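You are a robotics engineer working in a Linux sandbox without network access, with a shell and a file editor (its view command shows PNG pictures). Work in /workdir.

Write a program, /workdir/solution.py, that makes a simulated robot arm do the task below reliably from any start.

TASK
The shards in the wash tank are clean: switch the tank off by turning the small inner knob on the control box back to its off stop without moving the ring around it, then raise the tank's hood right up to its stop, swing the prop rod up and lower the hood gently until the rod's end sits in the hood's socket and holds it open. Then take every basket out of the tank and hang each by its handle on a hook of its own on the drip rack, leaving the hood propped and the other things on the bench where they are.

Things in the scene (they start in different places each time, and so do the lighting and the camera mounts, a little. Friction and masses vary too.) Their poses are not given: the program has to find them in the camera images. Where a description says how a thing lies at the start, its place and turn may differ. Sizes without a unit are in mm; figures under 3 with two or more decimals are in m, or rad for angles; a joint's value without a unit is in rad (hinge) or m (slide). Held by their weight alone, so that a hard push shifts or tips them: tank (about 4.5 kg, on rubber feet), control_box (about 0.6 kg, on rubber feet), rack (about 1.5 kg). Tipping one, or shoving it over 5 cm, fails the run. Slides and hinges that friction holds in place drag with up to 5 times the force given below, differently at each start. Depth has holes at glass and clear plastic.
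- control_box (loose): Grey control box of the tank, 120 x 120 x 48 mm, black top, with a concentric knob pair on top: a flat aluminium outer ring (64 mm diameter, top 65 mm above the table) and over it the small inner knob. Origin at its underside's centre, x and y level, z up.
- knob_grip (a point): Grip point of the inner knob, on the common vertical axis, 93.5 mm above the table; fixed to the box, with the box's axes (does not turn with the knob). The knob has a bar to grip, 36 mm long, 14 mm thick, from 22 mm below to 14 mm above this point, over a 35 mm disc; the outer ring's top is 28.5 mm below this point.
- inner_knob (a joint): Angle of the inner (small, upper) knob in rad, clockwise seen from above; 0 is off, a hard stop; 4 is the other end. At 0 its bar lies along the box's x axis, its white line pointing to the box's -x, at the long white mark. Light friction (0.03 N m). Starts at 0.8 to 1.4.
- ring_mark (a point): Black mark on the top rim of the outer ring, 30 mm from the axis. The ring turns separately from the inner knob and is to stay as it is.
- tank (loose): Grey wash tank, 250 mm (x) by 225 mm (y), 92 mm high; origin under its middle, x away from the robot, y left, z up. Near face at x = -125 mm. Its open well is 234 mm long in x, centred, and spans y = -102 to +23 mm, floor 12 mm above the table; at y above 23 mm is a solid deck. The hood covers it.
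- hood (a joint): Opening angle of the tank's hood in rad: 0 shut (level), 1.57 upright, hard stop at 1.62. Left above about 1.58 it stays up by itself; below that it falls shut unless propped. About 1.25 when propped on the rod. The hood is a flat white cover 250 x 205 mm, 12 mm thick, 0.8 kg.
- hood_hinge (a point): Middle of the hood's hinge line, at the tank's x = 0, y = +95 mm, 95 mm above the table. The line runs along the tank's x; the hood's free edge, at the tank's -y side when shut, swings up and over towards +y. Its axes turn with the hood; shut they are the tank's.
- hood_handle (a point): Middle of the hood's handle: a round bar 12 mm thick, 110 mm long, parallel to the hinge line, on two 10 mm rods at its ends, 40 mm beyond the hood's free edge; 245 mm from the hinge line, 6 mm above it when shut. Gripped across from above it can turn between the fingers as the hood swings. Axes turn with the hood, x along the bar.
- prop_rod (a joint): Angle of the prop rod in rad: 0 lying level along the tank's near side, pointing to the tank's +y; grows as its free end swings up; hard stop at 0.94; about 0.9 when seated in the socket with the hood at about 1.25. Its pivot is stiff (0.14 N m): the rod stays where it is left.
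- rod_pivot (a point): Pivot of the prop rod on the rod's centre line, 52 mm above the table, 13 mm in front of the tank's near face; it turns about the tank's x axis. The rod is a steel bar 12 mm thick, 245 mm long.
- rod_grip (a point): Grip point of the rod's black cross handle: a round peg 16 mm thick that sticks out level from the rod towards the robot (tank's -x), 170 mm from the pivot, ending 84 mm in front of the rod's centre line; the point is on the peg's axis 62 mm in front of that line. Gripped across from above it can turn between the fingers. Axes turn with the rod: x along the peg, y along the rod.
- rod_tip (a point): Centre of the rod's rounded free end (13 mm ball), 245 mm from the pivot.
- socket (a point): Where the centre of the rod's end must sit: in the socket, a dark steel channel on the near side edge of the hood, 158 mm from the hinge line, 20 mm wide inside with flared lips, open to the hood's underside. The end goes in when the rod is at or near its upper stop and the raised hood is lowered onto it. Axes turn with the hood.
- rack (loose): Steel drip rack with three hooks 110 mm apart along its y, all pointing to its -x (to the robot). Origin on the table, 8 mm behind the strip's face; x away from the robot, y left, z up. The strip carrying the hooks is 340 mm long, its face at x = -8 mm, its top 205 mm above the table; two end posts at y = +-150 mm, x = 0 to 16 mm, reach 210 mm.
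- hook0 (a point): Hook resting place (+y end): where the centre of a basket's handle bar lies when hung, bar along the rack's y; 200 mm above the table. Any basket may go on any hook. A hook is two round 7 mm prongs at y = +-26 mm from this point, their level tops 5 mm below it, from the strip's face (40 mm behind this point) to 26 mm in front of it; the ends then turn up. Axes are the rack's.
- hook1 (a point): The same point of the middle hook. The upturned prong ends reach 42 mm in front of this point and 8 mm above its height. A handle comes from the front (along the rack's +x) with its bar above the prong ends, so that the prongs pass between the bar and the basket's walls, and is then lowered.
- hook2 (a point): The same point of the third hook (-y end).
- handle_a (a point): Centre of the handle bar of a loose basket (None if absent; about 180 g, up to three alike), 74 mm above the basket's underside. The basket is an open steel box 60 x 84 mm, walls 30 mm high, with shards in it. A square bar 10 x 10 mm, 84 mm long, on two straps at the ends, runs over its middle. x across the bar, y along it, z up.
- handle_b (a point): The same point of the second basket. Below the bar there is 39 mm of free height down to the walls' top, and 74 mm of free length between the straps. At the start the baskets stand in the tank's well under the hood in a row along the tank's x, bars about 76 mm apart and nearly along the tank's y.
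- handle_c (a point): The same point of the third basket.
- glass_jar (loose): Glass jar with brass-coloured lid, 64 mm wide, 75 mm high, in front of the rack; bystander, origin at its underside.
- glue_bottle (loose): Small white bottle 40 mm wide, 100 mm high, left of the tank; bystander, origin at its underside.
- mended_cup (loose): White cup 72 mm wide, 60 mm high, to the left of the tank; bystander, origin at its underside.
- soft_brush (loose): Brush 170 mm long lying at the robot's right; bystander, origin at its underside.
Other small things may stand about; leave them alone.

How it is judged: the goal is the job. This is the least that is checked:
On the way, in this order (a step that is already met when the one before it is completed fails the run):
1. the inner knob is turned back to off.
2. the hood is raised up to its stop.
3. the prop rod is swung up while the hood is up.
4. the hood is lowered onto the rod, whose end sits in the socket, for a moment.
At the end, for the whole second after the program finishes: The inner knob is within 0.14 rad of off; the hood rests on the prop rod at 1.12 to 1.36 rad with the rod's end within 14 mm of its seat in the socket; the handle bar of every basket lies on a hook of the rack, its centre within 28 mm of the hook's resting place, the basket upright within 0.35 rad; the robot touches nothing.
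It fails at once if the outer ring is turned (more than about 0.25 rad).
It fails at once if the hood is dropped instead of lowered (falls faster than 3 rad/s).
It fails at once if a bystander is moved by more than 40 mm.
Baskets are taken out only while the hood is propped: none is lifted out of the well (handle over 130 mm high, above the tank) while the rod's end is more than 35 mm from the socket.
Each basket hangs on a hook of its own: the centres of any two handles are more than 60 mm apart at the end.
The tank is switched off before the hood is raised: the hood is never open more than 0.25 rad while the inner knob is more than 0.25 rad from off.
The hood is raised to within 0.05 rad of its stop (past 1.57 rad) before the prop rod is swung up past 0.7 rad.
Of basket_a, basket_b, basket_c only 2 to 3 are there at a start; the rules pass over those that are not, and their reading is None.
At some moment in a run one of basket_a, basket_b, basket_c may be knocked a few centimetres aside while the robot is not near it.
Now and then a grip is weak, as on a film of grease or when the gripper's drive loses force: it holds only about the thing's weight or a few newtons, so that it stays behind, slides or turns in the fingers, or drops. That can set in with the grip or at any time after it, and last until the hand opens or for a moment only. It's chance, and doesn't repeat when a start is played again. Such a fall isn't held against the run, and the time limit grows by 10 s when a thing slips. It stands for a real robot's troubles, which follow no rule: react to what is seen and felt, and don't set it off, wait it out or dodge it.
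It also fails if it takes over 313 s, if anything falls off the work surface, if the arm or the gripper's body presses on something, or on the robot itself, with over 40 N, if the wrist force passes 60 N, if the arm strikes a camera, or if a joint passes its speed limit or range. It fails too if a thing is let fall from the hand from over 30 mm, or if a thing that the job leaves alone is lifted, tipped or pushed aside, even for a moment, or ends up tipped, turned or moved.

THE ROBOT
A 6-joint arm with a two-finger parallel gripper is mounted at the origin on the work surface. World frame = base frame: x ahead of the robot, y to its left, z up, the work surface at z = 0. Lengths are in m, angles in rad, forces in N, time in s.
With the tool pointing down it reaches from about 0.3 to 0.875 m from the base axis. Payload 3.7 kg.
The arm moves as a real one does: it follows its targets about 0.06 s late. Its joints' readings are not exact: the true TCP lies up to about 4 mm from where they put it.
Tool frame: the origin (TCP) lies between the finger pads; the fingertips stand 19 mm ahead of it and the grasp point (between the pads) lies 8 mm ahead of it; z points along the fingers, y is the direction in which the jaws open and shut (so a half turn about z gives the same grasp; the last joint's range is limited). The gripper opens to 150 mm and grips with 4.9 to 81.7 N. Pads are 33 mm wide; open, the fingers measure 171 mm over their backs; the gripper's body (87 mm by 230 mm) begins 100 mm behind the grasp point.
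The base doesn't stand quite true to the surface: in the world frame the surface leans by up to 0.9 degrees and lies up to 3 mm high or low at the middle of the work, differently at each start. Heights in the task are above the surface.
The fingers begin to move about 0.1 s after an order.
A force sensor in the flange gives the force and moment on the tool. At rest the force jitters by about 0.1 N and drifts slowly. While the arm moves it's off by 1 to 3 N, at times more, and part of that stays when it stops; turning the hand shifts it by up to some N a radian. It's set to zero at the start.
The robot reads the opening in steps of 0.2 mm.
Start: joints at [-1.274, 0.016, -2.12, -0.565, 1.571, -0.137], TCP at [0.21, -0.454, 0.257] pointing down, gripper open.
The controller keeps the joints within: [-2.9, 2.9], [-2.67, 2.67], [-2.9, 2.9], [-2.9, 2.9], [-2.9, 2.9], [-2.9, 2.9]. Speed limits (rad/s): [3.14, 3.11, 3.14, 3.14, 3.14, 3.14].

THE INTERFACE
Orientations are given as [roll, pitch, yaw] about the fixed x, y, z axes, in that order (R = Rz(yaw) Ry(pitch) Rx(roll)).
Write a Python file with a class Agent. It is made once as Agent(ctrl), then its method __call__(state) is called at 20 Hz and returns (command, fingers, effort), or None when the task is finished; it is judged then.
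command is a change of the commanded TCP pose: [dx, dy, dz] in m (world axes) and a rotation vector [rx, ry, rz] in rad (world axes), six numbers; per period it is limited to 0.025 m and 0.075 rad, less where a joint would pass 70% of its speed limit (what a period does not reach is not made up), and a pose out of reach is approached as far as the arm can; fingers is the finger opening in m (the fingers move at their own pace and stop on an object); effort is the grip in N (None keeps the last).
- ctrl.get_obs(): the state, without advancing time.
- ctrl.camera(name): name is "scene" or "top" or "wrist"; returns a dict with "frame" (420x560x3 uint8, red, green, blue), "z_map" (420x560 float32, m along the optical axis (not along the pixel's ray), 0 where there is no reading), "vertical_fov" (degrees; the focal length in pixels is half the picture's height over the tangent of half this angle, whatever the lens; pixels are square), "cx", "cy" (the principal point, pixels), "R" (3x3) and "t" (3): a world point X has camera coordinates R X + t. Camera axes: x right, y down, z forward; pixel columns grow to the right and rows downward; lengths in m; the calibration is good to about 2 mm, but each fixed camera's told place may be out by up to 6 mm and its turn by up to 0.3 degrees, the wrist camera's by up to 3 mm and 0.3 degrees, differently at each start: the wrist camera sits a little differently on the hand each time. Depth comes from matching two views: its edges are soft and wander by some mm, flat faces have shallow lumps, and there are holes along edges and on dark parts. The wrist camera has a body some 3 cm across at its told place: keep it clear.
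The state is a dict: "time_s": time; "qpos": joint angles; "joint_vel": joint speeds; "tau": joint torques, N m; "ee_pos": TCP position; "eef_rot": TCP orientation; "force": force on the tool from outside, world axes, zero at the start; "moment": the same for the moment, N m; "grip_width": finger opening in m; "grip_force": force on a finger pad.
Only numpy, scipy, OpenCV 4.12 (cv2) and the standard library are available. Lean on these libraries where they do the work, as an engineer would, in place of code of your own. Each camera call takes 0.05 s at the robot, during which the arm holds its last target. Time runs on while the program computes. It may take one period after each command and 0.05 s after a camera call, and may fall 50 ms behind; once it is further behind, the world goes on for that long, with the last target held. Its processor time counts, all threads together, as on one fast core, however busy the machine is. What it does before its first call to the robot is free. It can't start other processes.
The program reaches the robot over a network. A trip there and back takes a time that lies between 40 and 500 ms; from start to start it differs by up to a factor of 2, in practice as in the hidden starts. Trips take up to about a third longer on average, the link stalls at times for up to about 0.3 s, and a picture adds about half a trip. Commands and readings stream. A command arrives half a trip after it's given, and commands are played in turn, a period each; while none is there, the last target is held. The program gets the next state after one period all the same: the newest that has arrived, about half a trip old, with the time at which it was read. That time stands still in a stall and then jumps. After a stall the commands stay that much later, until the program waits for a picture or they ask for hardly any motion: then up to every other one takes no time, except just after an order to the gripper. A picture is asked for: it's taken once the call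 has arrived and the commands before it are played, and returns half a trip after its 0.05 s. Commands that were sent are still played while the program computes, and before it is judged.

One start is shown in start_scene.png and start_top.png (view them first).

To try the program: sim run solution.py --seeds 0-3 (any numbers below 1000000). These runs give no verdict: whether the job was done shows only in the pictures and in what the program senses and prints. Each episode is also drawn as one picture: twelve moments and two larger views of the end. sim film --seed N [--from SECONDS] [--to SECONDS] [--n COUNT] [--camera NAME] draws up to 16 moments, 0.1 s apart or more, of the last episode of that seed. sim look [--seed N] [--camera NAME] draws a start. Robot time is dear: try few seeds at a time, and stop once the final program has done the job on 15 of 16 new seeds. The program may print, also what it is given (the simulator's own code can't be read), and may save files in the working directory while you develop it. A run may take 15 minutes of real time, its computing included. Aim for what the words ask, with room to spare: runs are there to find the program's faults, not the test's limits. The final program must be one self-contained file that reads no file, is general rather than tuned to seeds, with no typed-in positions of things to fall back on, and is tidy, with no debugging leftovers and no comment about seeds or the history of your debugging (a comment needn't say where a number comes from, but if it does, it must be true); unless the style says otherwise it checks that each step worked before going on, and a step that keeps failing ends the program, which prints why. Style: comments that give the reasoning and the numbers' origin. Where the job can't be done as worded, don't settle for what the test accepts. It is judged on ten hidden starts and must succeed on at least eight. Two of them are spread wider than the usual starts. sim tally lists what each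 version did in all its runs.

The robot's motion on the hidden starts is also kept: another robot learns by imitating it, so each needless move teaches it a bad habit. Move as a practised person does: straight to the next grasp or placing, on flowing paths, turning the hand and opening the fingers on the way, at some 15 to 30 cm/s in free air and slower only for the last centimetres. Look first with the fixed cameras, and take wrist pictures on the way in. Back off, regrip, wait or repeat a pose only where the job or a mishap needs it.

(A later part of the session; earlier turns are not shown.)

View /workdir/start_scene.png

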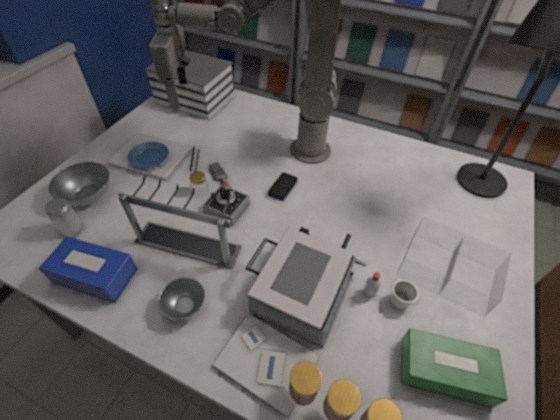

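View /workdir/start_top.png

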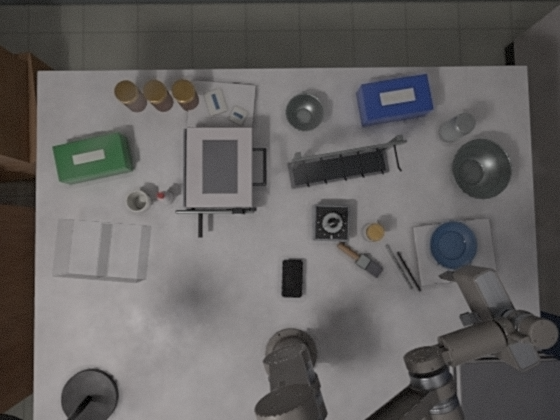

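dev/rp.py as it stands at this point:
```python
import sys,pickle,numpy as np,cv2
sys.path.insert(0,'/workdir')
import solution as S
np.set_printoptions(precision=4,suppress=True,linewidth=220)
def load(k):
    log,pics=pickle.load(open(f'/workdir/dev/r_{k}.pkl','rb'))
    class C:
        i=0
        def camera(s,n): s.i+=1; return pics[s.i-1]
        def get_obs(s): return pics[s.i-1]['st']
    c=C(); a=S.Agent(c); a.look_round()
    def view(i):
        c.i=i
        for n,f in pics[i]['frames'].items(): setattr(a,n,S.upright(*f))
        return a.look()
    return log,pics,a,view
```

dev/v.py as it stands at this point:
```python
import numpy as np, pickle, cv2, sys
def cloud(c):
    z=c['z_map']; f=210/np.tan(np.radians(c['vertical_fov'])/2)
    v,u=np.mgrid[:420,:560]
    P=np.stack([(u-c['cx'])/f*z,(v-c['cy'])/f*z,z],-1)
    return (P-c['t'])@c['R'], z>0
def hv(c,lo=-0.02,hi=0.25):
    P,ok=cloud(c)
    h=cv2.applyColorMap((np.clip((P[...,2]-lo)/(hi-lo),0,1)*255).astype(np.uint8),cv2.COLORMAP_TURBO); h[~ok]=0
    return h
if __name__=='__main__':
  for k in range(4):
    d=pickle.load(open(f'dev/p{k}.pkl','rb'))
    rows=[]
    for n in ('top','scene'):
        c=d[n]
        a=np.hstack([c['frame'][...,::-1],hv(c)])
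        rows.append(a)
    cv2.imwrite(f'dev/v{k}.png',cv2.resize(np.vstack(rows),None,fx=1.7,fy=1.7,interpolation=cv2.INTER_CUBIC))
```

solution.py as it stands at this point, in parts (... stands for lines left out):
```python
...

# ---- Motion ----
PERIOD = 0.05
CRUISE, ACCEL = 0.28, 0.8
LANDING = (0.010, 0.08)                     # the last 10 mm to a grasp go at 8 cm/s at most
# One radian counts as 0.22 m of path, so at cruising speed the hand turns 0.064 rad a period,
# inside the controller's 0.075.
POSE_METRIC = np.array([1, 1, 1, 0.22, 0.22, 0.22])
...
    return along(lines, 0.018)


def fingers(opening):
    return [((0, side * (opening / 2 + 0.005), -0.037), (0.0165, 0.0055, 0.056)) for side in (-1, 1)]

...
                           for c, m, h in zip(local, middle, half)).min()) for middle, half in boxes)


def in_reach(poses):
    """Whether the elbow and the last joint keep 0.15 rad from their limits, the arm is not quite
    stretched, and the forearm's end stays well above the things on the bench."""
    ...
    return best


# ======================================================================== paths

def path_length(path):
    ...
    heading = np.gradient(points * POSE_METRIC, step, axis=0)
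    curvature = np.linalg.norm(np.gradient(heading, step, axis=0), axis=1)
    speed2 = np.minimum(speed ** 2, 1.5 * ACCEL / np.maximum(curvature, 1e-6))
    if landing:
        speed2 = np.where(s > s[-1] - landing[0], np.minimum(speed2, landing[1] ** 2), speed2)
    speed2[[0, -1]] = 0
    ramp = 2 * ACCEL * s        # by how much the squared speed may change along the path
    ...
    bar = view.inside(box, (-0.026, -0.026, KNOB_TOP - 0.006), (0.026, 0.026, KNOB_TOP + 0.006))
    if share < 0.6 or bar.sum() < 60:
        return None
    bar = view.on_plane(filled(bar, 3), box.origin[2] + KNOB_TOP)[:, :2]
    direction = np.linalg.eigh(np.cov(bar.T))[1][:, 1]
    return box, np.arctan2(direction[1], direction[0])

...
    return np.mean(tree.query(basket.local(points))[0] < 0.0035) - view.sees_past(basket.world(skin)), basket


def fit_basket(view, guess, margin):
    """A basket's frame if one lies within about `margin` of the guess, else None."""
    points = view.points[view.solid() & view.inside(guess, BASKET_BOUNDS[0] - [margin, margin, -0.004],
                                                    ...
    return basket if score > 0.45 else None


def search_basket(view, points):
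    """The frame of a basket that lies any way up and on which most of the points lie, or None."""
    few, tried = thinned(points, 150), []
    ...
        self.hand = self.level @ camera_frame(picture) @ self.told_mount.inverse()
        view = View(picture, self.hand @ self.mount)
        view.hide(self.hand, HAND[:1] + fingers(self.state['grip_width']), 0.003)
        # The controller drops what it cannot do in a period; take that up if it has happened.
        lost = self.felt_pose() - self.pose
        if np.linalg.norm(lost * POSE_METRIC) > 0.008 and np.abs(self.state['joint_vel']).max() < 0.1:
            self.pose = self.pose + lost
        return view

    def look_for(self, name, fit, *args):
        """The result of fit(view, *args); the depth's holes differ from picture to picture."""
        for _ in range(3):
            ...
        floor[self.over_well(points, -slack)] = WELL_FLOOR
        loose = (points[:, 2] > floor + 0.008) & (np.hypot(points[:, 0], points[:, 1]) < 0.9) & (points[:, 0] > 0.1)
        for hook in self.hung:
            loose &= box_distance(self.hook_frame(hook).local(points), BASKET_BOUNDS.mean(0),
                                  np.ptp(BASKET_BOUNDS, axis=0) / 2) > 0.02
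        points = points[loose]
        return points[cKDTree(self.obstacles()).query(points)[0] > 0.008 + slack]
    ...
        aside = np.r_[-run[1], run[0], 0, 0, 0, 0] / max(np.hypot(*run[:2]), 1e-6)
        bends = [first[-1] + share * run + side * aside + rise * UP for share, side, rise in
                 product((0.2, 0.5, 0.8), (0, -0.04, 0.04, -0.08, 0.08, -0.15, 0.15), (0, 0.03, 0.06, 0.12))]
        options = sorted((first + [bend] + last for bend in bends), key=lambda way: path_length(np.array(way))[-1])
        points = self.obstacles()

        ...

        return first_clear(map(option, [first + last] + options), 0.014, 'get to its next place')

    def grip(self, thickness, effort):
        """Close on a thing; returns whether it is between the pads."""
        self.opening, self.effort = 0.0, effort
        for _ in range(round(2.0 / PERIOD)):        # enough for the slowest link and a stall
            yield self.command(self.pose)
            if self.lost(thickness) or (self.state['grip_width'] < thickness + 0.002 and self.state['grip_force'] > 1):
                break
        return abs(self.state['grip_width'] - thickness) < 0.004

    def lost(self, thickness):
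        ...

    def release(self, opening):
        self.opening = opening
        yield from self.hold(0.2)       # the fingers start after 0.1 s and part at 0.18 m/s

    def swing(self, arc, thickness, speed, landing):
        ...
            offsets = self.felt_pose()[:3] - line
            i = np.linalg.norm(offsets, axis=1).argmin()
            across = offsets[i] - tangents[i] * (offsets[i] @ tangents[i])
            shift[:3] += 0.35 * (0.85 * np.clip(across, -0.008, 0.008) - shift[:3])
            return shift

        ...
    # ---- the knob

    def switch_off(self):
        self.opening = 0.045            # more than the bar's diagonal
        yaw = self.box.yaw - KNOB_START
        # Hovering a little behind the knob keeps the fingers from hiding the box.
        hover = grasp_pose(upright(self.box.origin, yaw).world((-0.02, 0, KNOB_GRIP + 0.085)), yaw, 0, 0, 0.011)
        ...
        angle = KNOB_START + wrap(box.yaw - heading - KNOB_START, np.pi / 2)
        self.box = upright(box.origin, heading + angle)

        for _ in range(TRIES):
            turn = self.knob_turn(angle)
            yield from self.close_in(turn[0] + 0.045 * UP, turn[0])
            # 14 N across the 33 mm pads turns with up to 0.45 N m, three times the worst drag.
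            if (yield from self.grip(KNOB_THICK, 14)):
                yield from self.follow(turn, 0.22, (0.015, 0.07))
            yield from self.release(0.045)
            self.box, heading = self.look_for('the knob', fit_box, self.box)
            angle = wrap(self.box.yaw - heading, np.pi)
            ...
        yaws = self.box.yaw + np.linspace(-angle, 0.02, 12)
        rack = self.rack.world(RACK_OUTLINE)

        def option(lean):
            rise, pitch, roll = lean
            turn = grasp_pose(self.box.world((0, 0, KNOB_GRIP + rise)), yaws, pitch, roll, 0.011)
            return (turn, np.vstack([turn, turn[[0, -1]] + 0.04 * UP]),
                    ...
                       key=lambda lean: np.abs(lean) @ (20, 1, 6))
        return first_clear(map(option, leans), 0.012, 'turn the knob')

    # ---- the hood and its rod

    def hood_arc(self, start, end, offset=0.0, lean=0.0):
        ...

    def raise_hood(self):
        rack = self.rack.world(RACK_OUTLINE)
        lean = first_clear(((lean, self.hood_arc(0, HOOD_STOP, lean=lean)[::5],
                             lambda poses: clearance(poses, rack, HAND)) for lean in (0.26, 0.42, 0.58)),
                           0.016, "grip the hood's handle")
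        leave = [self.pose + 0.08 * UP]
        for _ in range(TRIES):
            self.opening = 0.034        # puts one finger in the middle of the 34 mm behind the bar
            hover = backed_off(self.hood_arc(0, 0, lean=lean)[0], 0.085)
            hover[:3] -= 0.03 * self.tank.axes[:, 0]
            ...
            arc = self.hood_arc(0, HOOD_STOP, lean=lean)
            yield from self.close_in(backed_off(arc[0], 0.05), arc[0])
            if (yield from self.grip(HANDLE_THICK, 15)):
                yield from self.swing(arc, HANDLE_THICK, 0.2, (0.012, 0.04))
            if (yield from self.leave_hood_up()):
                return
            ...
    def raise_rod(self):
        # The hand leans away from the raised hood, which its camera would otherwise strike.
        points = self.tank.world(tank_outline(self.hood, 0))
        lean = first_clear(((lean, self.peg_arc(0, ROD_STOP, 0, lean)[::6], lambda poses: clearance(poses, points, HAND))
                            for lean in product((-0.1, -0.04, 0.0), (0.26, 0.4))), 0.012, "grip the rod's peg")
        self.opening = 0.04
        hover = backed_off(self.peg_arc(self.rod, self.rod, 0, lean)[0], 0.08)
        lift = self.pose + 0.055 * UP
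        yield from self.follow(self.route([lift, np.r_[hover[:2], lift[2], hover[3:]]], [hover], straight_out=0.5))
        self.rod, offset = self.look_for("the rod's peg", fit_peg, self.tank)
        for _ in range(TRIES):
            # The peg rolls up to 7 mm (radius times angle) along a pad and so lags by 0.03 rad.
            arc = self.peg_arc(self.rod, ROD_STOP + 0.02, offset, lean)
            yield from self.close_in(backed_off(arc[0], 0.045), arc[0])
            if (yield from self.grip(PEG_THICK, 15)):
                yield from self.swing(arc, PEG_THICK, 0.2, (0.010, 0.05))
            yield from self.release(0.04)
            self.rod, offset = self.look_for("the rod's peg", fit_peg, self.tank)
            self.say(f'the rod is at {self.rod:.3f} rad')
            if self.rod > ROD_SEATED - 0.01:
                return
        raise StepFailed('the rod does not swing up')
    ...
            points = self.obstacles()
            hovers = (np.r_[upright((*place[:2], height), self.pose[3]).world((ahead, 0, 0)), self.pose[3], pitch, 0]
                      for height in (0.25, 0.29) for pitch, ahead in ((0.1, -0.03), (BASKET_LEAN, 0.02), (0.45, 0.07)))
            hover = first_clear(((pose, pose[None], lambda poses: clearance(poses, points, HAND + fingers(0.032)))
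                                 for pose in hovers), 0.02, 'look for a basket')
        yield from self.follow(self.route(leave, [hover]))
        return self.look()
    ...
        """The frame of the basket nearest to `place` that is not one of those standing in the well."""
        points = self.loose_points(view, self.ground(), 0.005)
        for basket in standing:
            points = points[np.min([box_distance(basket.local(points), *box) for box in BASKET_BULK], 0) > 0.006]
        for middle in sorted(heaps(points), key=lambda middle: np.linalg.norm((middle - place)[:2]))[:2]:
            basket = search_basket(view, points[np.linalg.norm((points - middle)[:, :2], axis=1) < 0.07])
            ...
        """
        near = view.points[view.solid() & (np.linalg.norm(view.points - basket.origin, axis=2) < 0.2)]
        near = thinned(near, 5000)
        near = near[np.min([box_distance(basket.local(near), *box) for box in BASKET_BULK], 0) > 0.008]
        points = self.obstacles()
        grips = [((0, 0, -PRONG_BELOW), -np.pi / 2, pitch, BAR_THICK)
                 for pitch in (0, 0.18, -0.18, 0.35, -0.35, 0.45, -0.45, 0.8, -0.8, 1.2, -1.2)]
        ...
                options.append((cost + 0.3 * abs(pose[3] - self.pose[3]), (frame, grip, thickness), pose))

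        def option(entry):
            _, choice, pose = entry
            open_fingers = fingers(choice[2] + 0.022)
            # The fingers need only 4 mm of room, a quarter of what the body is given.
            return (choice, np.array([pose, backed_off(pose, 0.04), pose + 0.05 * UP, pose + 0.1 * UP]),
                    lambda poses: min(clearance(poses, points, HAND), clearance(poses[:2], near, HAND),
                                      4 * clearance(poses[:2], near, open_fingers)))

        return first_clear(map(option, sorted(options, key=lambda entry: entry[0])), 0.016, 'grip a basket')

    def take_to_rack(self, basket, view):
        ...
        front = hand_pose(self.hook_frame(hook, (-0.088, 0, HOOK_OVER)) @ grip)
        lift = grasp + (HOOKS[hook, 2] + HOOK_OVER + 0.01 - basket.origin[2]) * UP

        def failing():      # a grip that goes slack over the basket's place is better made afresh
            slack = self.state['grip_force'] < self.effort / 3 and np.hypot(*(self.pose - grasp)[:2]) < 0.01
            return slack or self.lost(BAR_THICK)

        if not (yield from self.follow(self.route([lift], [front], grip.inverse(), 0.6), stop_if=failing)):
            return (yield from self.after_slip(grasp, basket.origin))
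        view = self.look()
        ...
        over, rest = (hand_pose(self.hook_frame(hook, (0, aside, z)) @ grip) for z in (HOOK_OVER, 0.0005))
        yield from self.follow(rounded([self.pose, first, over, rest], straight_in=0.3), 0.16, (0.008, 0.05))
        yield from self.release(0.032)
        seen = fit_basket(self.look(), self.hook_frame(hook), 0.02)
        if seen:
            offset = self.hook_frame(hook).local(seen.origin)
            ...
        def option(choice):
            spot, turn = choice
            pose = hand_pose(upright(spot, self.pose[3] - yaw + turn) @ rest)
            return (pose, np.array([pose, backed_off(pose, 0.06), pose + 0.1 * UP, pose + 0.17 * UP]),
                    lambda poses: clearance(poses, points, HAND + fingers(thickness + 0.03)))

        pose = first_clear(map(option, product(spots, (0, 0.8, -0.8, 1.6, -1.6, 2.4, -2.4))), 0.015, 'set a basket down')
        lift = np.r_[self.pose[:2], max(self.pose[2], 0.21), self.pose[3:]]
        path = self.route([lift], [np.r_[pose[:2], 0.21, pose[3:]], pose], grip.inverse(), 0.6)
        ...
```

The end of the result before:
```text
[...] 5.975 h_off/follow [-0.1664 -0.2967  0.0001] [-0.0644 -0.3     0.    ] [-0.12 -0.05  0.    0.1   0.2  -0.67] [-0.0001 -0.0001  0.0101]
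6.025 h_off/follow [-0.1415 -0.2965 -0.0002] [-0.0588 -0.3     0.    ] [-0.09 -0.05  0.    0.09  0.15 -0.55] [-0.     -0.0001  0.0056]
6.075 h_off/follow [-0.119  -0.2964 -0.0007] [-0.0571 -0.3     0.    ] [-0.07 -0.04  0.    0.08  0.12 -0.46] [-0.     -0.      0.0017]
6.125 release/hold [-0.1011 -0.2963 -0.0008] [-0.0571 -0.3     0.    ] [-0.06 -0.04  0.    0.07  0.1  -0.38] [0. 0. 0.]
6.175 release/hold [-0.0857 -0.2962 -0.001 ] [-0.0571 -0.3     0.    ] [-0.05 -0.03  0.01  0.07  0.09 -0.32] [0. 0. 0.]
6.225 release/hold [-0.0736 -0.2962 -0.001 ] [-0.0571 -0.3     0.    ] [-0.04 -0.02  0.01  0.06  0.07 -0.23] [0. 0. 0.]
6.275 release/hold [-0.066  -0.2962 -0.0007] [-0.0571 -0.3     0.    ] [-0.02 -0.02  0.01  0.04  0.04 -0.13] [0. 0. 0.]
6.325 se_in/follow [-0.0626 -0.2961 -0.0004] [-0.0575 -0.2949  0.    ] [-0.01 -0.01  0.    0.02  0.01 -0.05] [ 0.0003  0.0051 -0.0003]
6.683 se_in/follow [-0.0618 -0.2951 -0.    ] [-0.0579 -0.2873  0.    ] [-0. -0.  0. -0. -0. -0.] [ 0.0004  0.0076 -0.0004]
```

```bash
cd /workdir; python3 - <<'E'
import sys; sys.path.insert(0,'/workdir/dev')
from rp import *
from v import hv
for k in ('5b2e','3eaf','a43c'):
    log,pics,a,view=load(k); print(k)
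    for p in pics[3:-2]:
        a.state=p['st']; print('  %.1f'%p['st']['time_s'],p['where'][-30:],((a.felt_pose()-log[p['tick']-1][1])*1000).round(1),p['st']['joint_vel'].__abs__().max().round(2))
    print([(round(st['time_s'],1),int(abs(st['joint_vel']).argmax())+1,st['qpos'][2].round(2)) for st,*_ in log if abs(st['joint_vel']).max()>1.9])
im=[]
for k,i in (('5b2e',3),('5b2e',4),('5b2e',5),('3eaf',4),('a43c',4)):
    log,pics,a,view=load(k); v=view(i); b,h=S.fit_box(v,a.box); print(b.origin,b.yaw,h)
    m=v.inside(b,(-.026,-.026,.1015),(.026,.026,.1135)); f=pics[i]['frame'][...,::-1].copy(); g=hv(pics[i],.04,.13); f2=f.copy(); f2[m]=(0,0,255); f2[~v.valid]//=3
    im.append(np.vstack([x[130:310,200:370] for x in (f,f2,g)]))
cv2.imwrite('dev/a.png',cv2.resize(np.hstack(im),None,fx=2.4,fy=2.4,interpolation=0))
E
```

View /workdir/dev/a.png

```text
5b2e
  3.4 switch_off/look_for/look [-0.3  0.1  0.4  0.4 -0.9  0.1] 0.01
  6.6 switch_off/look_for/look [ 0.1  0.3  1.6 -4.5  4.9 -0. ] 0.0
  9.3 switch_off/look_for/look [ 0.1  0.2  1.6 -4.6  4.8 -0.7] 0.0
  11.2 raise_hood/look_for/look [ 0.1 -0.3  2.  -6.5  2.9 -1. ] 0.0
  15.5 raise_hood/leave_hood_up/look [ 0.1 -0.2  1.2 -5.3  5.4 -1.5] 0.01
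  18.2 p_hood/raise_rod/look_for/look [ 0.7  0.5  2.  -3.4  5.2 -0. ] 0.01
  21.2 p_hood/raise_rod/look_for/look [ 0.5  0.7  2.7 -3.2  3.6  0.5] 0.0
  25.6 _hood/lower_hood/look_for/look [ 0.1 -0.9  0.9 -6.   5.7 -1.8] 0.0
  28.3 hang_baskets/look_at/look [ 0.4  0.7  2.1 -3.8  5.2 -1.9] 0.0
  32.2 hang_baskets/take_to_rack/look [-0.   0.7  1.5 -4.7  5.2 -2.7] 0.01
  33.7 /take_to_rack/set_on_hook/look [ 0.1  0.2  1.8 -5.   5.  -2.1] 0.0
  35.8 hang_baskets/look_at/look [ 0.2  0.2  2.  -4.9  5.7 -2. ] 0.0
  40.0 hang_baskets/take_to_rack/look [ 0.1  0.8  1.9 -4.6  4.8 -2.3] 0.0
  41.5 /take_to_rack/set_on_hook/look [-0.1  0.2  1.5 -5.2  5.3 -2.8] 0.0
  44.3 hang_baskets/look_at/look [ 0.3 -0.7  1.9 -6.   5.  -2.2] 0.0
  49.1 hang_baskets/take_to_rack/look [ 0.1  0.9  1.9 -4.5  4.9 -2.6] 0.0
  50.6 /take_to_rack/set_on_hook/look [-0.1  0.2  1.4 -5.3  5.4 -2.9] 0.0
  51.5 hang_baskets/leftovers [ 0.2  0.1  2.  -5.3  4.5 -1.9] 0.0
  51.8 hang_baskets/leftovers [ 0.1  0.1  1.8 -5.2  4.7 -2.3] 0.0
[(3.9, 4, np.float64(-2.41)), (4.0, 4, np.float64(-2.44)), (4.0, 4, np.float64(-2.48)), (4.1, 4, np.float64(-2.51)), (4.1, 4, np.float64(-2.54))]
3eaf
  2.8 switch_off/look_for/look [ 0.  -0.2  0.9  0.5 -1.8  0.3] 0.0
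  6.1 switch_off/look_for/look [ 0.  -0.5  0.7  1.  -1.1 -1.8] 0.0
  8.1 raise_hood/look_for/look [-0.2 -1.1  0.7 -0.  -1.2 -0.3] 0.0
  12.2 raise_hood/leave_hood_up/look [-0.  -0.6  0.8  0.3 -1.9  0.2] 0.0
  14.8 p_hood/raise_rod/look_for/look [ 0.7 -0.3  0.8 -0.1 -1.9 -0.2] 0.03
  17.7 p_hood/raise_rod/look_for/look [ 0.3 -1.1  1.   0.3 -3.  -3.1] 0.0
  22.0 _hood/lower_hood/look_for/look [ 0.1 -0.6  0.8 -0.1 -1.7 -0.5] 0.0
  24.6 hang_baskets/look_at/look [ 0.6 -0.6  1.3  0.9 -1.9  1.1] 0.0
  27.9 hang_baskets/take_to_rack/look [ 0.  -0.3  0.7  0.  -1.4  0.2] 0.0
  29.4 /take_to_rack/set_on_hook/look [ 0.1 -0.4  0.8  0.3 -1.4  0.4] 0.0
  31.1 hang_baskets/look_at/look [ 0.5 -0.4  1.3  0.6 -1.6  0.9] 0.0
  34.9 hang_baskets/take_to_rack/look [ 0.2  0.1  1.   1.  -1.8  0.6] 0.0
  36.4 /take_to_rack/set_on_hook/look [ 0.1 -0.3  0.7  0.1 -1.3  0.1] 0.0
  37.2 hang_baskets/leftovers [ 0.3 -1.   1.1  0.  -2.2  1.1] 0.0
  37.4 hang_baskets/leftovers [ 0.1 -0.8  0.9 -0.2 -1.8  0.5] 0.01
[]
a43c
  3.1 switch_off/look_for/look [-0.2  0.3  0.5  0.7 -1.2 -0.2] 0.01
  6.3 switch_off/look_for/look [ -0.3   0.9   3.5 -16.4  16.   -2.9] 0.0
  8.5 raise_hood/look_for/look [ -0.5  -0.    2.7 -23.4   7.9  -7.3] 0.01
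  12.6 raise_hood/leave_hood_up/look [ -0.2   0.3   3.8 -17.8  14.4  -6.7] 0.0
  15.3 p_hood/raise_rod/look_for/look [  0.1   0.5   3.4 -13.4  19.2  -6.1] 0.01
  18.2 p_hood/raise_rod/look_for/look [ -0.1   1.1   4.1 -12.8  17.5  -5. ] 0.0
  22.5 _hood/lower_hood/look_for/look [ -0.3   0.2   3.1 -18.3  15.   -7.5] 0.01
  25.1 hang_baskets/look_at/look [ -0.    1.    3.8 -17.5  15.8 -12.7] 0.0
  33.2 hang_baskets/look_at/look [ -0.5   0.9   4.1 -17.6  15.9 -12.2] 0.01
  40.5 hang_baskets/take_to_rack/look [ -0.6   1.2   3.4 -18.6  15.8   2.2] 0.01
  42.0 /take_to_rack/set_on_hook/look [ -0.5   0.5   3.2 -19.5  15.4   1. ] 0.0
  43.3 hang_baskets/look_at/look [ -0.3   0.1   3.7 -18.6  14.2  -8.3] 0.01
  47.9 /take_to_rack/set_on_hook/look [ -0.5   0.7   2.6 -19.3  16.5   0.7] 0.01
[(3.6, 4, np.float64(-2.48)), (3.6, 4, np.float64(-2.52)), (3.7, 4, np.float64(-2.56)), (3.7, 4, np.float64(-2.59)), (3.8, 4, np.float64(-2.62)), (3.8, 4, np.float64(-2.65))]
[ 0.4806 -0.1092  0.0006] -0.0771273582315476 2.2046561148710224
[ 0.4802 -0.1088  0.0006] 0.2765376352578637 3.0749485855352408
[ 0.4806 -0.1084  0.0005] 0.294410318200469 -2.8405543651099214
[ 0.4177 -0.2178  0.0014] -0.24766218919285168 2.8735117784519186
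[ 0.4466 -0.1452 -0.0007] 0.40638736394837377 -2.7497371306395024
```

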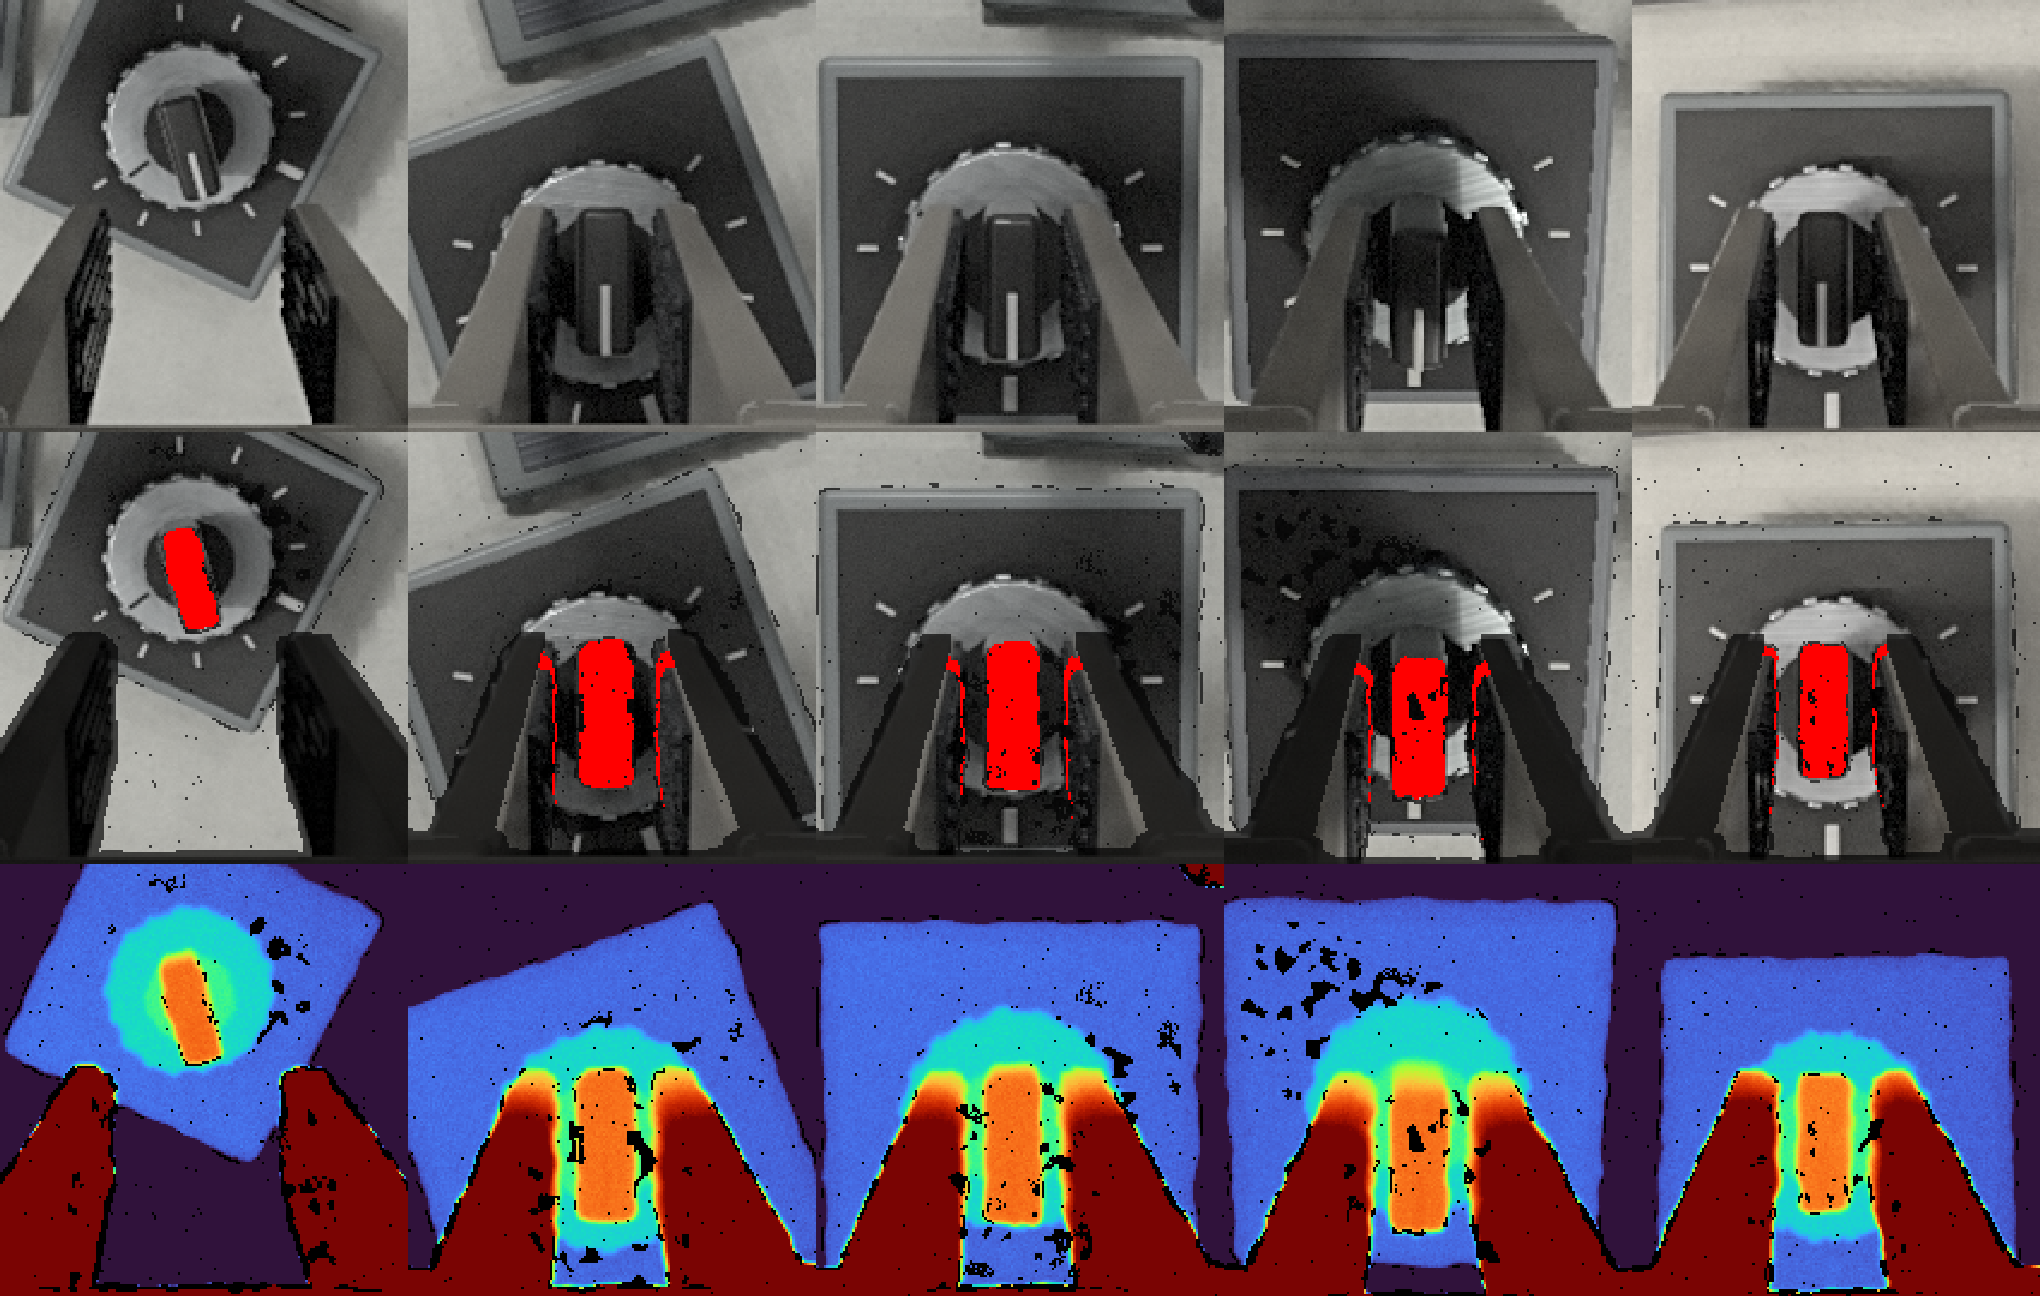

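```bash
cd /workdir; python3 - <<'E'
s=open('/workdir/solution.py').read()
def rep(a,b,n=1):
    global s
    assert s.count(a)>=1,a
    s=s.replace(a,b)
def block(a,b,new):
    global s
    i=s.index(a); j=s.index(b,i); s=s[:i]+new+s[j:]
block("def in_reach(poses):","# ======================================================================== paths",'''def arm_posture(poses):
    """The joint angles along a path (up to each joint's sign), and the height of the forearm's end."""
    axes = hand_axes(poses)
    tool_x, tool_z = axes[..., 0], axes[..., 2]
    wrist = poses[:, :3] - WRIST_TO_TCP * tool_z
    radius = np.maximum(np.hypot(wrist[:, 0], wrist[:, 1]), ARM_OFFSET)
    base = np.arctan2(wrist[:, 1], wrist[:, 0]) - np.arcsin(ARM_OFFSET / radius)
    outward = np.stack([np.cos(base), np.sin(base), np.zeros_like(base)], -1)
    sideways = np.cross([0, 0, 1], outward)
    link = np.cross(tool_z, sideways)
    link /= np.linalg.norm(link, axis=1, keepdims=True)
    end = wrist - WRIST_LINK * link
    out, up = (end * outward).sum(1), end[:, 2] - SHOULDER_HEIGHT
    elbow = np.arccos(np.clip((out ** 2 + up ** 2 - UPPER_ARM ** 2 - FOREARM ** 2) / (2 * UPPER_ARM * FOREARM), -1, 1))
    shoulder = np.arctan2(out, up) - np.arctan2(FOREARM * np.sin(elbow), UPPER_ARM + FOREARM * np.cos(elbow))
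    fourth = np.arccos(link[:, 2]) - shoulder - elbow
    fifth = np.arccos((tool_z * sideways).sum(1))
    last = np.arctan2((np.cross(link, tool_x) * tool_z).sum(1), (link * tool_x).sum(1))
    last += 2 * np.pi * np.round((base - poses[:, 3] - last) / (2 * np.pi))
    return np.stack([base, shoulder, elbow, fourth, fifth, last], -1), end[:, 2]


def in_reach(poses):
    """Whether every joint keeps 0.15 rad from its 2.9 rad limit, the arm is not quite stretched
    and the forearm's end stays well above the things on the bench."""
    joints, forearm_height = arm_posture(poses)
    return np.abs(joints).max() < 2.75 and joints[:, 2].min() > 0.3 and forearm_height.min() > 0.19


def best_option(options, wanted, task):
    """Choose among (cost, choice, poses, room) options that come cheapest first.

    room(poses) is an option's clearance. Falling short of the wanted clearance adds to the
    cost, 1 for half of it; an option that touches or is out of reach is ruled out.
    """
    best, least = None, np.inf
    for cost, choice, poses, room in options:
        if cost >= least:
            break
        gap = room(poses) if in_reach(poses) else 0
        cost += 4 * max(1 - gap / wanted, 0) ** 2
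        if gap > 0.001 and cost < least:
            best, least = choice, cost
    if best is None:
        raise StepFailed(f'the hand has no room to {task}')
    return best


''')
rep("""    if landing:
        speed2 = np.where""","""    joint_rate = np.abs(np.gradient(arm_posture(points)[0], step, axis=0)).max(1)
    speed2 = np.minimum(speed2, (JOINT_SPEED / np.maximum(joint_rate, 1e-6)) ** 2)
    if landing:
        speed2 = np.where""")
rep("CRUISE, ACCEL = 0.28, 0.8\n","CRUISE, ACCEL = 0.28, 0.8\nJOINT_SPEED = 1.8                           # the controller drops motion beyond 70% of 3.14 rad/s\n")
block("        # The controller drops what it cannot do in a period;","        return view\n\n    def look_for",'''        # The arm is at rest now, so take up its sag and any motion the controller has dropped.
        felt = self.felt_pose()
        if np.linalg.norm(felt[:3] - self.hand.origin) < 0.002 and np.abs(self.state['joint_vel']).max() < 0.05:
            self.pose = felt
''')
block("        options = sorted((first + [bend]","    def grip(self",'''        ways = [first + last] + [first + [bend] + last for bend in bends]
        lengths = [path_length(np.array(way))[-1] for way in ways]
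        points = self.obstacles()
        high = points[points[:, 2] > TANK_TOP + 0.02]       # the straight lift clears the tank's rim

        def room(poses):
            gap = clearance(poses, points, HAND + fingers(self.opening))
            return min(gap, clearance(poses, high, BASKET_BULK, load)) if load else gap

        def option(i):
            # The ends are left out: there the hand is meant to be close to something.
            path = rounded(ways[i], straight_out)
            length = path_length(path)
            ends = min(0.05, length[-1] / 2), max(length[-1] - 0.035, length[-1] / 2)
            return 5 * lengths[i], path, sample(path, np.linspace(*ends, int(length[-1] / 0.02) + 2), length), room

        return best_option(map(option, np.argsort(lengths)), 0.018, 'get to its next place')

''')
block("        for _ in range(round(2.0 / PERIOD)):","        return abs(self.state['grip_width'] - thickness) < 0.004",'''        for _ in range(round(1.5 / PERIOD)):        # enough for the slowest link and a stall
            yield self.command(self.pose)
            squeezed = self.state['grip_width'] < thickness + 0.002 and self.state['grip_force'] > 0.8 * effort
            if squeezed or self.lost(thickness):
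                break
''')
rep("yield from self.hold(0.2)       # the fingers start after 0.1 s and part at 0.18 m/s","yield from self.hold(0.3)       # the fingers start after 0.1 s and part at 0.18 m/s (measured)")
rep("shift[:3] += 0.35 * (0.85 *","shift[:3] += 0.5 * (0.9 *")
# knob
rep("""                yield from self.follow(turn, 0.22, (0.015, 0.07))
            yield from self.release(0.045)""","""                # Sinking 1 mm presses the box down with some 5 N, so that it stays put on its feet.
                yield from self.follow(turn[1:] - 0.001 * UP, 0.22, (0.015, 0.07))
            yield from self.release(0.034)""")
rep("""        for _ in range(TRIES):
            turn = self.knob_turn(angle)""","""        for _ in range(TRIES):
            self.opening = 0.045
            turn = self.knob_turn(angle)""")
block("        def option(lean):\n            rise","    # ---- the hood and its rod",'''        def option(cost, rise, pitch, roll):
            turn = grasp_pose(self.box.world((0, 0, KNOB_GRIP + rise)), yaws, pitch, roll, 0.011)
            return (cost, turn, np.vstack([turn, turn[[0, -1]] + 0.04 * UP]),
                    lambda poses: clearance(poses, rack, HAND + fingers(self.opening)))

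        # Pitch leaves the pads flat on the bar; roll does not, so it costs more.
        leans = product((0, 0.006, 0.011), (0, -0.15, 0.15, -0.3, 0.3, -0.45, 0.45), (0, -0.07, 0.07))
        priced = sorted((np.abs(lean) @ (10, 1, 5), *lean) for lean in leans)
        return best_option((option(*entry) for entry in priced), 0.014, 'turn the knob')

''')
rep("""    bar = view.on_plane(filled(bar, 3), box.origin[2] + KNOB_TOP)[:, :2]
""","""    _, labels = cv2.connectedComponents(filled(bar, 2).astype(np.uint8))
    bar = view.on_plane(labels == np.bincount(labels[bar]).argmax(), box.origin[2] + KNOB_TOP)[:, :2]
""")
block("        lean = first_clear(((lean, self.hood_arc","        leave = [self.pose + 0.08 * UP]",'''        lean = best_option(((lean, lean, self.hood_arc(0, HOOD_STOP, lean=lean)[::5],
                             lambda poses: clearance(poses, rack, HAND)) for lean in (0.26, 0.42, 0.58)),
                           0.02, "grip the hood's handle")
''')
rep("self.swing(arc, HANDLE_THICK, 0.2, (0.012, 0.04))","self.swing(arc, HANDLE_THICK, 0.17, (0.012, 0.04))")
block("        lean = first_clear(((lean, self.peg_arc","        self.opening = 0.04\n",'''        leans = ((-0.1, 0.26), (-0.04, 0.26), (-0.1, 0.4), (0.0, 0.26), (0.0, 0.4))
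        lean = best_option(((0.1 * i, lean, self.peg_arc(0, ROD_STOP, 0, lean)[::6],
                             lambda poses: clearance(poses, points, HAND)) for i, lean in enumerate(leans)),
                           0.014, "grip the rod's peg")
''')
block("            # The peg rolls up to 7 mm","            yield from self.release(0.04)",'''            arc = self.peg_arc(self.rod, ROD_STOP, offset, lean)
            yield from self.close_in(backed_off(arc[0], 0.045), arc[0])
            # A light grip slides at the rod's stop rather than lift the tank.
            if (yield from self.grip(PEG_THICK, 10 + 3 * attempt)):
                yield from self.swing(arc, PEG_THICK, 0.17, (0.010, 0.05))
''')
rep("""        self.rod, offset = self.look_for("the rod's peg", fit_peg, self.tank)
        for _ in range(TRIES):""","""        self.rod, offset = self.look_for("the rod's peg", fit_peg, self.tank)
        for attempt in range(TRIES):""")
rep("            if self.rod > ROD_SEATED - 0.01:","""            # The peg may roll 7 mm (radius times angle) down a pad, which leaves the rod 0.04 rad
            # short of its stop. That is where it sits in the socket anyway.
            if self.rod > ROD_SEATED - 0.015:""")
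rep("""            hover = first_clear(((pose, pose[None], lambda poses: clearance(poses, points, HAND + fingers(0.032)))
                                 for pose in hovers), 0.02, 'look for a basket')""","""            hover = best_option(((0.1 * i, pose, pose[None], lambda poses: clearance(poses, points, HAND + fingers(0.032)))
                                 for i, pose in enumerate(hovers)), 0.025, 'look for a basket')""")
rep("""        near = near[np.min([box_distance(basket.local(near), *box) for box in BASKET_BULK], 0) > 0.008]
""","""        near = near[basket_distance(basket, near) > 0.005]
""")
rep("points = points[np.min([box_distance(basket.local(points), *box) for box in BASKET_BULK], 0) > 0.006]","points = points[basket_distance(basket, points) > 0.005]")
rep("""            loose &= box_distance(self.hook_frame(hook).local(points), BASKET_BOUNDS.mean(0),
                                  np.ptp(BASKET_BOUNDS, axis=0) / 2) > 0.02""","""            loose &= basket_distance(self.hook_frame(hook), points) > 0.02""")
rep("def fingers(opening):",'''def basket_distance(basket, points):
    """Distance of the points from the box that bounds a basket."""
    return box_distance(basket.local(points), BASKET_BOUNDS.mean(0), np.ptp(BASKET_BOUNDS, axis=0) / 2)


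def fingers(opening):''')
rep("""            _, choice, pose = entry""","""            cost, choice, pose = entry""")
rep("return (choice, np.array([pose, backed_off(pose, 0.04)","return (cost, choice, np.array([pose, backed_off(pose, 0.04)")
rep("return first_clear(map(option, sorted(options","return best_option(map(option, sorted(options")
rep("""            return (pose, np.array([pose, backed_off(pose, 0.06)""","""            return (0, pose, np.array([pose, backed_off(pose, 0.06)""")
rep("pose = first_clear(map(option, product(spots","pose = best_option(map(option, product(spots")
block("def fit_basket(","def search_basket",'''def fit_basket(view, guess, margin, rack=None):
    """A basket's frame if one lies within about `margin` of the guess, else None.

    The bottom 4 mm are left out with what it stands on, and so are the parts of the `rack`.
    """
    points = view.points[view.solid() & view.inside(guess, BASKET_BOUNDS[0] - [margin, margin, -0.004],
                                                    BASKET_BOUNDS[1] + margin)]
    if len(points) < 400:
        return None
    points = thinned(points, 700)
    if rack:
        local = rack.local(points)
        points = points[(line_distance(local, PRONGS) > 2 * PRONG_RADIUS) & ((local[:, 0] < -0.012) | (local[:, 2] < 0.17))]
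        if len(points) < 100:
            return None
    score, basket = register_basket(view, points, guess)
    return basket if score > 0.45 else None


''')
rep("seen = fit_basket(self.look(), self.hook_frame(hook), 0.02)","seen = fit_basket(self.look(), self.hook_frame(hook), 0.02, self.rack)")
block("        def failing():","        if not (yield from self.follow(self.route([lift], [front]",'''        forces = []

        def failing():      # a grip that goes slack over the basket's place is better made afresh
            forces.append(self.state['grip_force'])
            slack = len(forces) > 2 and max(forces[-3:]) < self.effort / 3
            return self.lost(BAR_THICK) or (slack and np.hypot(*(self.pose - grasp)[:2]) < 0.005)

''')
open('/workdir/solution.py','w').write(s)
E
grep -n first_clear solution.py; python3 - <<'E'
import sys,time; sys.path.insert(0,'/workdir/dev')
from rp import *
log,pics,a,view=load('a43c')
P=np.array([(setattr(a,'state',l[0]),a.felt_pose())[1] for l in log[::60]]); print(np.c_[S.arm_posture(P)[0],[l[0]['qpos'] for l in log[::60]]].round(2)[:8])
print([(i,p['where'][-20:]) for i,p in enumerate(pics)])
a.hood,a.rod=1.23,.9
bo=S.best_option
def spy(o,w,t):
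    o=list(o)
    for c,ch,p,r in o[:6]: print('   ',round(c,2),p[0].round(3),S.in_reach(p),round(r(p),4))
    return bo(o,w,t)
S.best_option=spy
for i in (10,11):
    v=view(i); bs=S.baskets_in_well(v,a.tank); print([(a.tank.local(b.origin),b.yaw-a.tank.yaw) for b in bs]); g=a.choose_grip(bs[0],v); print(S.hand_pose(g[0]@g[1]))
rb=S.register_basket
def spy2(*x,**k):
    r=rb(*x,**k); print('score',r[0]); return r
S.register_basket=spy2
v=view(13); r=S.fit_basket(v,a.hook_frame(0),.02,a.rack); print(r and a.hook_frame(0).local(r.origin))
for k in ('5b2e','3eaf'):
    log,pics,a,view=load(k); h=0
    for i,p in enumerate(pics):
        if 'set_on' in p['where']: v=view(i); S.fit_basket(v,a.hook_frame(h),.02,a.rack); h+=1
        if p['where'].endswith('take_to_rack/look'): v=view(i); print('hand',end=' '); a.basket_in_hand(v,S.hand_frame(S.grasp_pose((0,0,-.0085),-np.pi/2,.35,0,.008)))
E
```

```text
[[-1.28  0.01  2.14 -0.59  1.56 -0.14 -1.27  0.02 -2.12 -0.56  1.57 -0.14]
 [-0.51  0.56  2.7  -1.96  1.49 -0.04 -0.51  0.52 -2.68 -1.9   1.65 -0.04]
 [-0.08  0.11  2.53 -1.25  1.69 -0.26 -0.09  0.09 -2.51 -1.21  1.46 -0.27]
 [ 0.18  0.39  1.71 -0.46  1.84  0.22  0.17  0.39 -1.69 -0.43  1.31  0.22]
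 [ 0.34 -0.09  1.91 -0.39  1.4   0.37  0.32 -0.09 -1.89 -0.36  1.75  0.36]
 [ 0.29  0.29  2.51 -1.38  1.36  0.33  0.28  0.27 -2.49 -1.34  1.79  0.32]
 [ 0.39  0.44  1.28 -0.13  1.57  0.43  0.38  0.44 -1.26 -0.11  1.58  0.42]
 [ 0.14  0.64  0.88  0.17  1.44  0.89  0.14  0.66 -0.84  0.2   1.71  0.88]]
[(0, 'look_round'), (1, 'look_round'), (2, 'look_round'), (3, 'ch_off/look_for/look'), (4, 'ch_off/look_for/look'), (5, 'e_hood/look_for/look'), (6, 'd/leave_hood_up/look'), (7, 'se_rod/look_for/look'), (8, 'se_rod/look_for/look'), (9, 'r_hood/look_for/look'), (10, 'baskets/look_at/look'), (11, 'baskets/look_at/look'), (12, 'ts/take_to_rack/look'), (13, 'ack/set_on_hook/look'), (14, 'baskets/look_at/look'), (15, 'ack/set_on_hook/look'), (16, ''), (17, '')]
[(array([-0.0408, -0.0355,  0.0847]), np.float64(-0.0012717705797844758)), (array([ 0.0681, -0.0319,  0.085 ]), np.float64(0.011024098929490276)), (array([ 0.1146, -0.0444,  0.0864]), np.float64(0.0005464516910951532))]
    0.0 [ 0.585  0.181  0.086 -1.59   0.35  -0.   ] True 0.0124
    0.1 [ 0.585  0.18   0.085 -1.59   0.45  -0.   ] True 0.014
    0.17 [ 0.585  0.183  0.086 -1.59   0.18  -0.   ] True 0.0
    0.35 [ 0.585  0.185  0.086 -1.59   0.     0.   ] True 0.0
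    0.53 [ 0.585  0.187  0.086 -1.59  -0.18  -0.   ] True 0.0
    0.7 [ 0.585  0.189  0.086 -1.59  -0.35  -0.   ] True 0.0
[ 0.5846  0.1801  0.0854 -1.5898  0.45   -0.    ]
[(array([-0.0417, -0.0358,  0.0847]), np.float64(-0.01759595534603075)), (array([ 0.0677, -0.0322,  0.0853]), np.float64(0.007794563829962261)), (array([ 0.1095, -0.0395,  0.0852]), np.float64(0.004853076185919125))]
    0.0 [ 0.584  0.181  0.086 -1.606  0.35   0.   ] True 0.0102
    0.1 [ 0.584  0.18   0.085 -1.606  0.45   0.   ] True 0.0136
    0.17 [ 0.584  0.183  0.086 -1.606  0.18   0.   ] True 0.0
    0.35 [ 0.584  0.185  0.086 -1.606  0.     0.   ] True 0.0
    0.53 [ 0.584  0.187  0.086 -1.606 -0.18  -0.   ] True 0.0
    0.7 [ 0.584  0.188  0.086 -1.606 -0.35   0.   ] True 0.0
[ 0.5836  0.1798  0.0853 -1.6061  0.45    0.    ]
score 0.8744357766656854
[-0.0021 -0.0004 -0.0006]
hand score 0.9037092506614747
score 0.9112217580607203
hand score 0.918205512798446
score 0.947099665103335
hand score 0.9094160660618343
score 0.9334539966453358
hand score 0.885887211728406
score 0.9275659603969595
hand score 0.9260516031697577
score 0.9459433719519734
```

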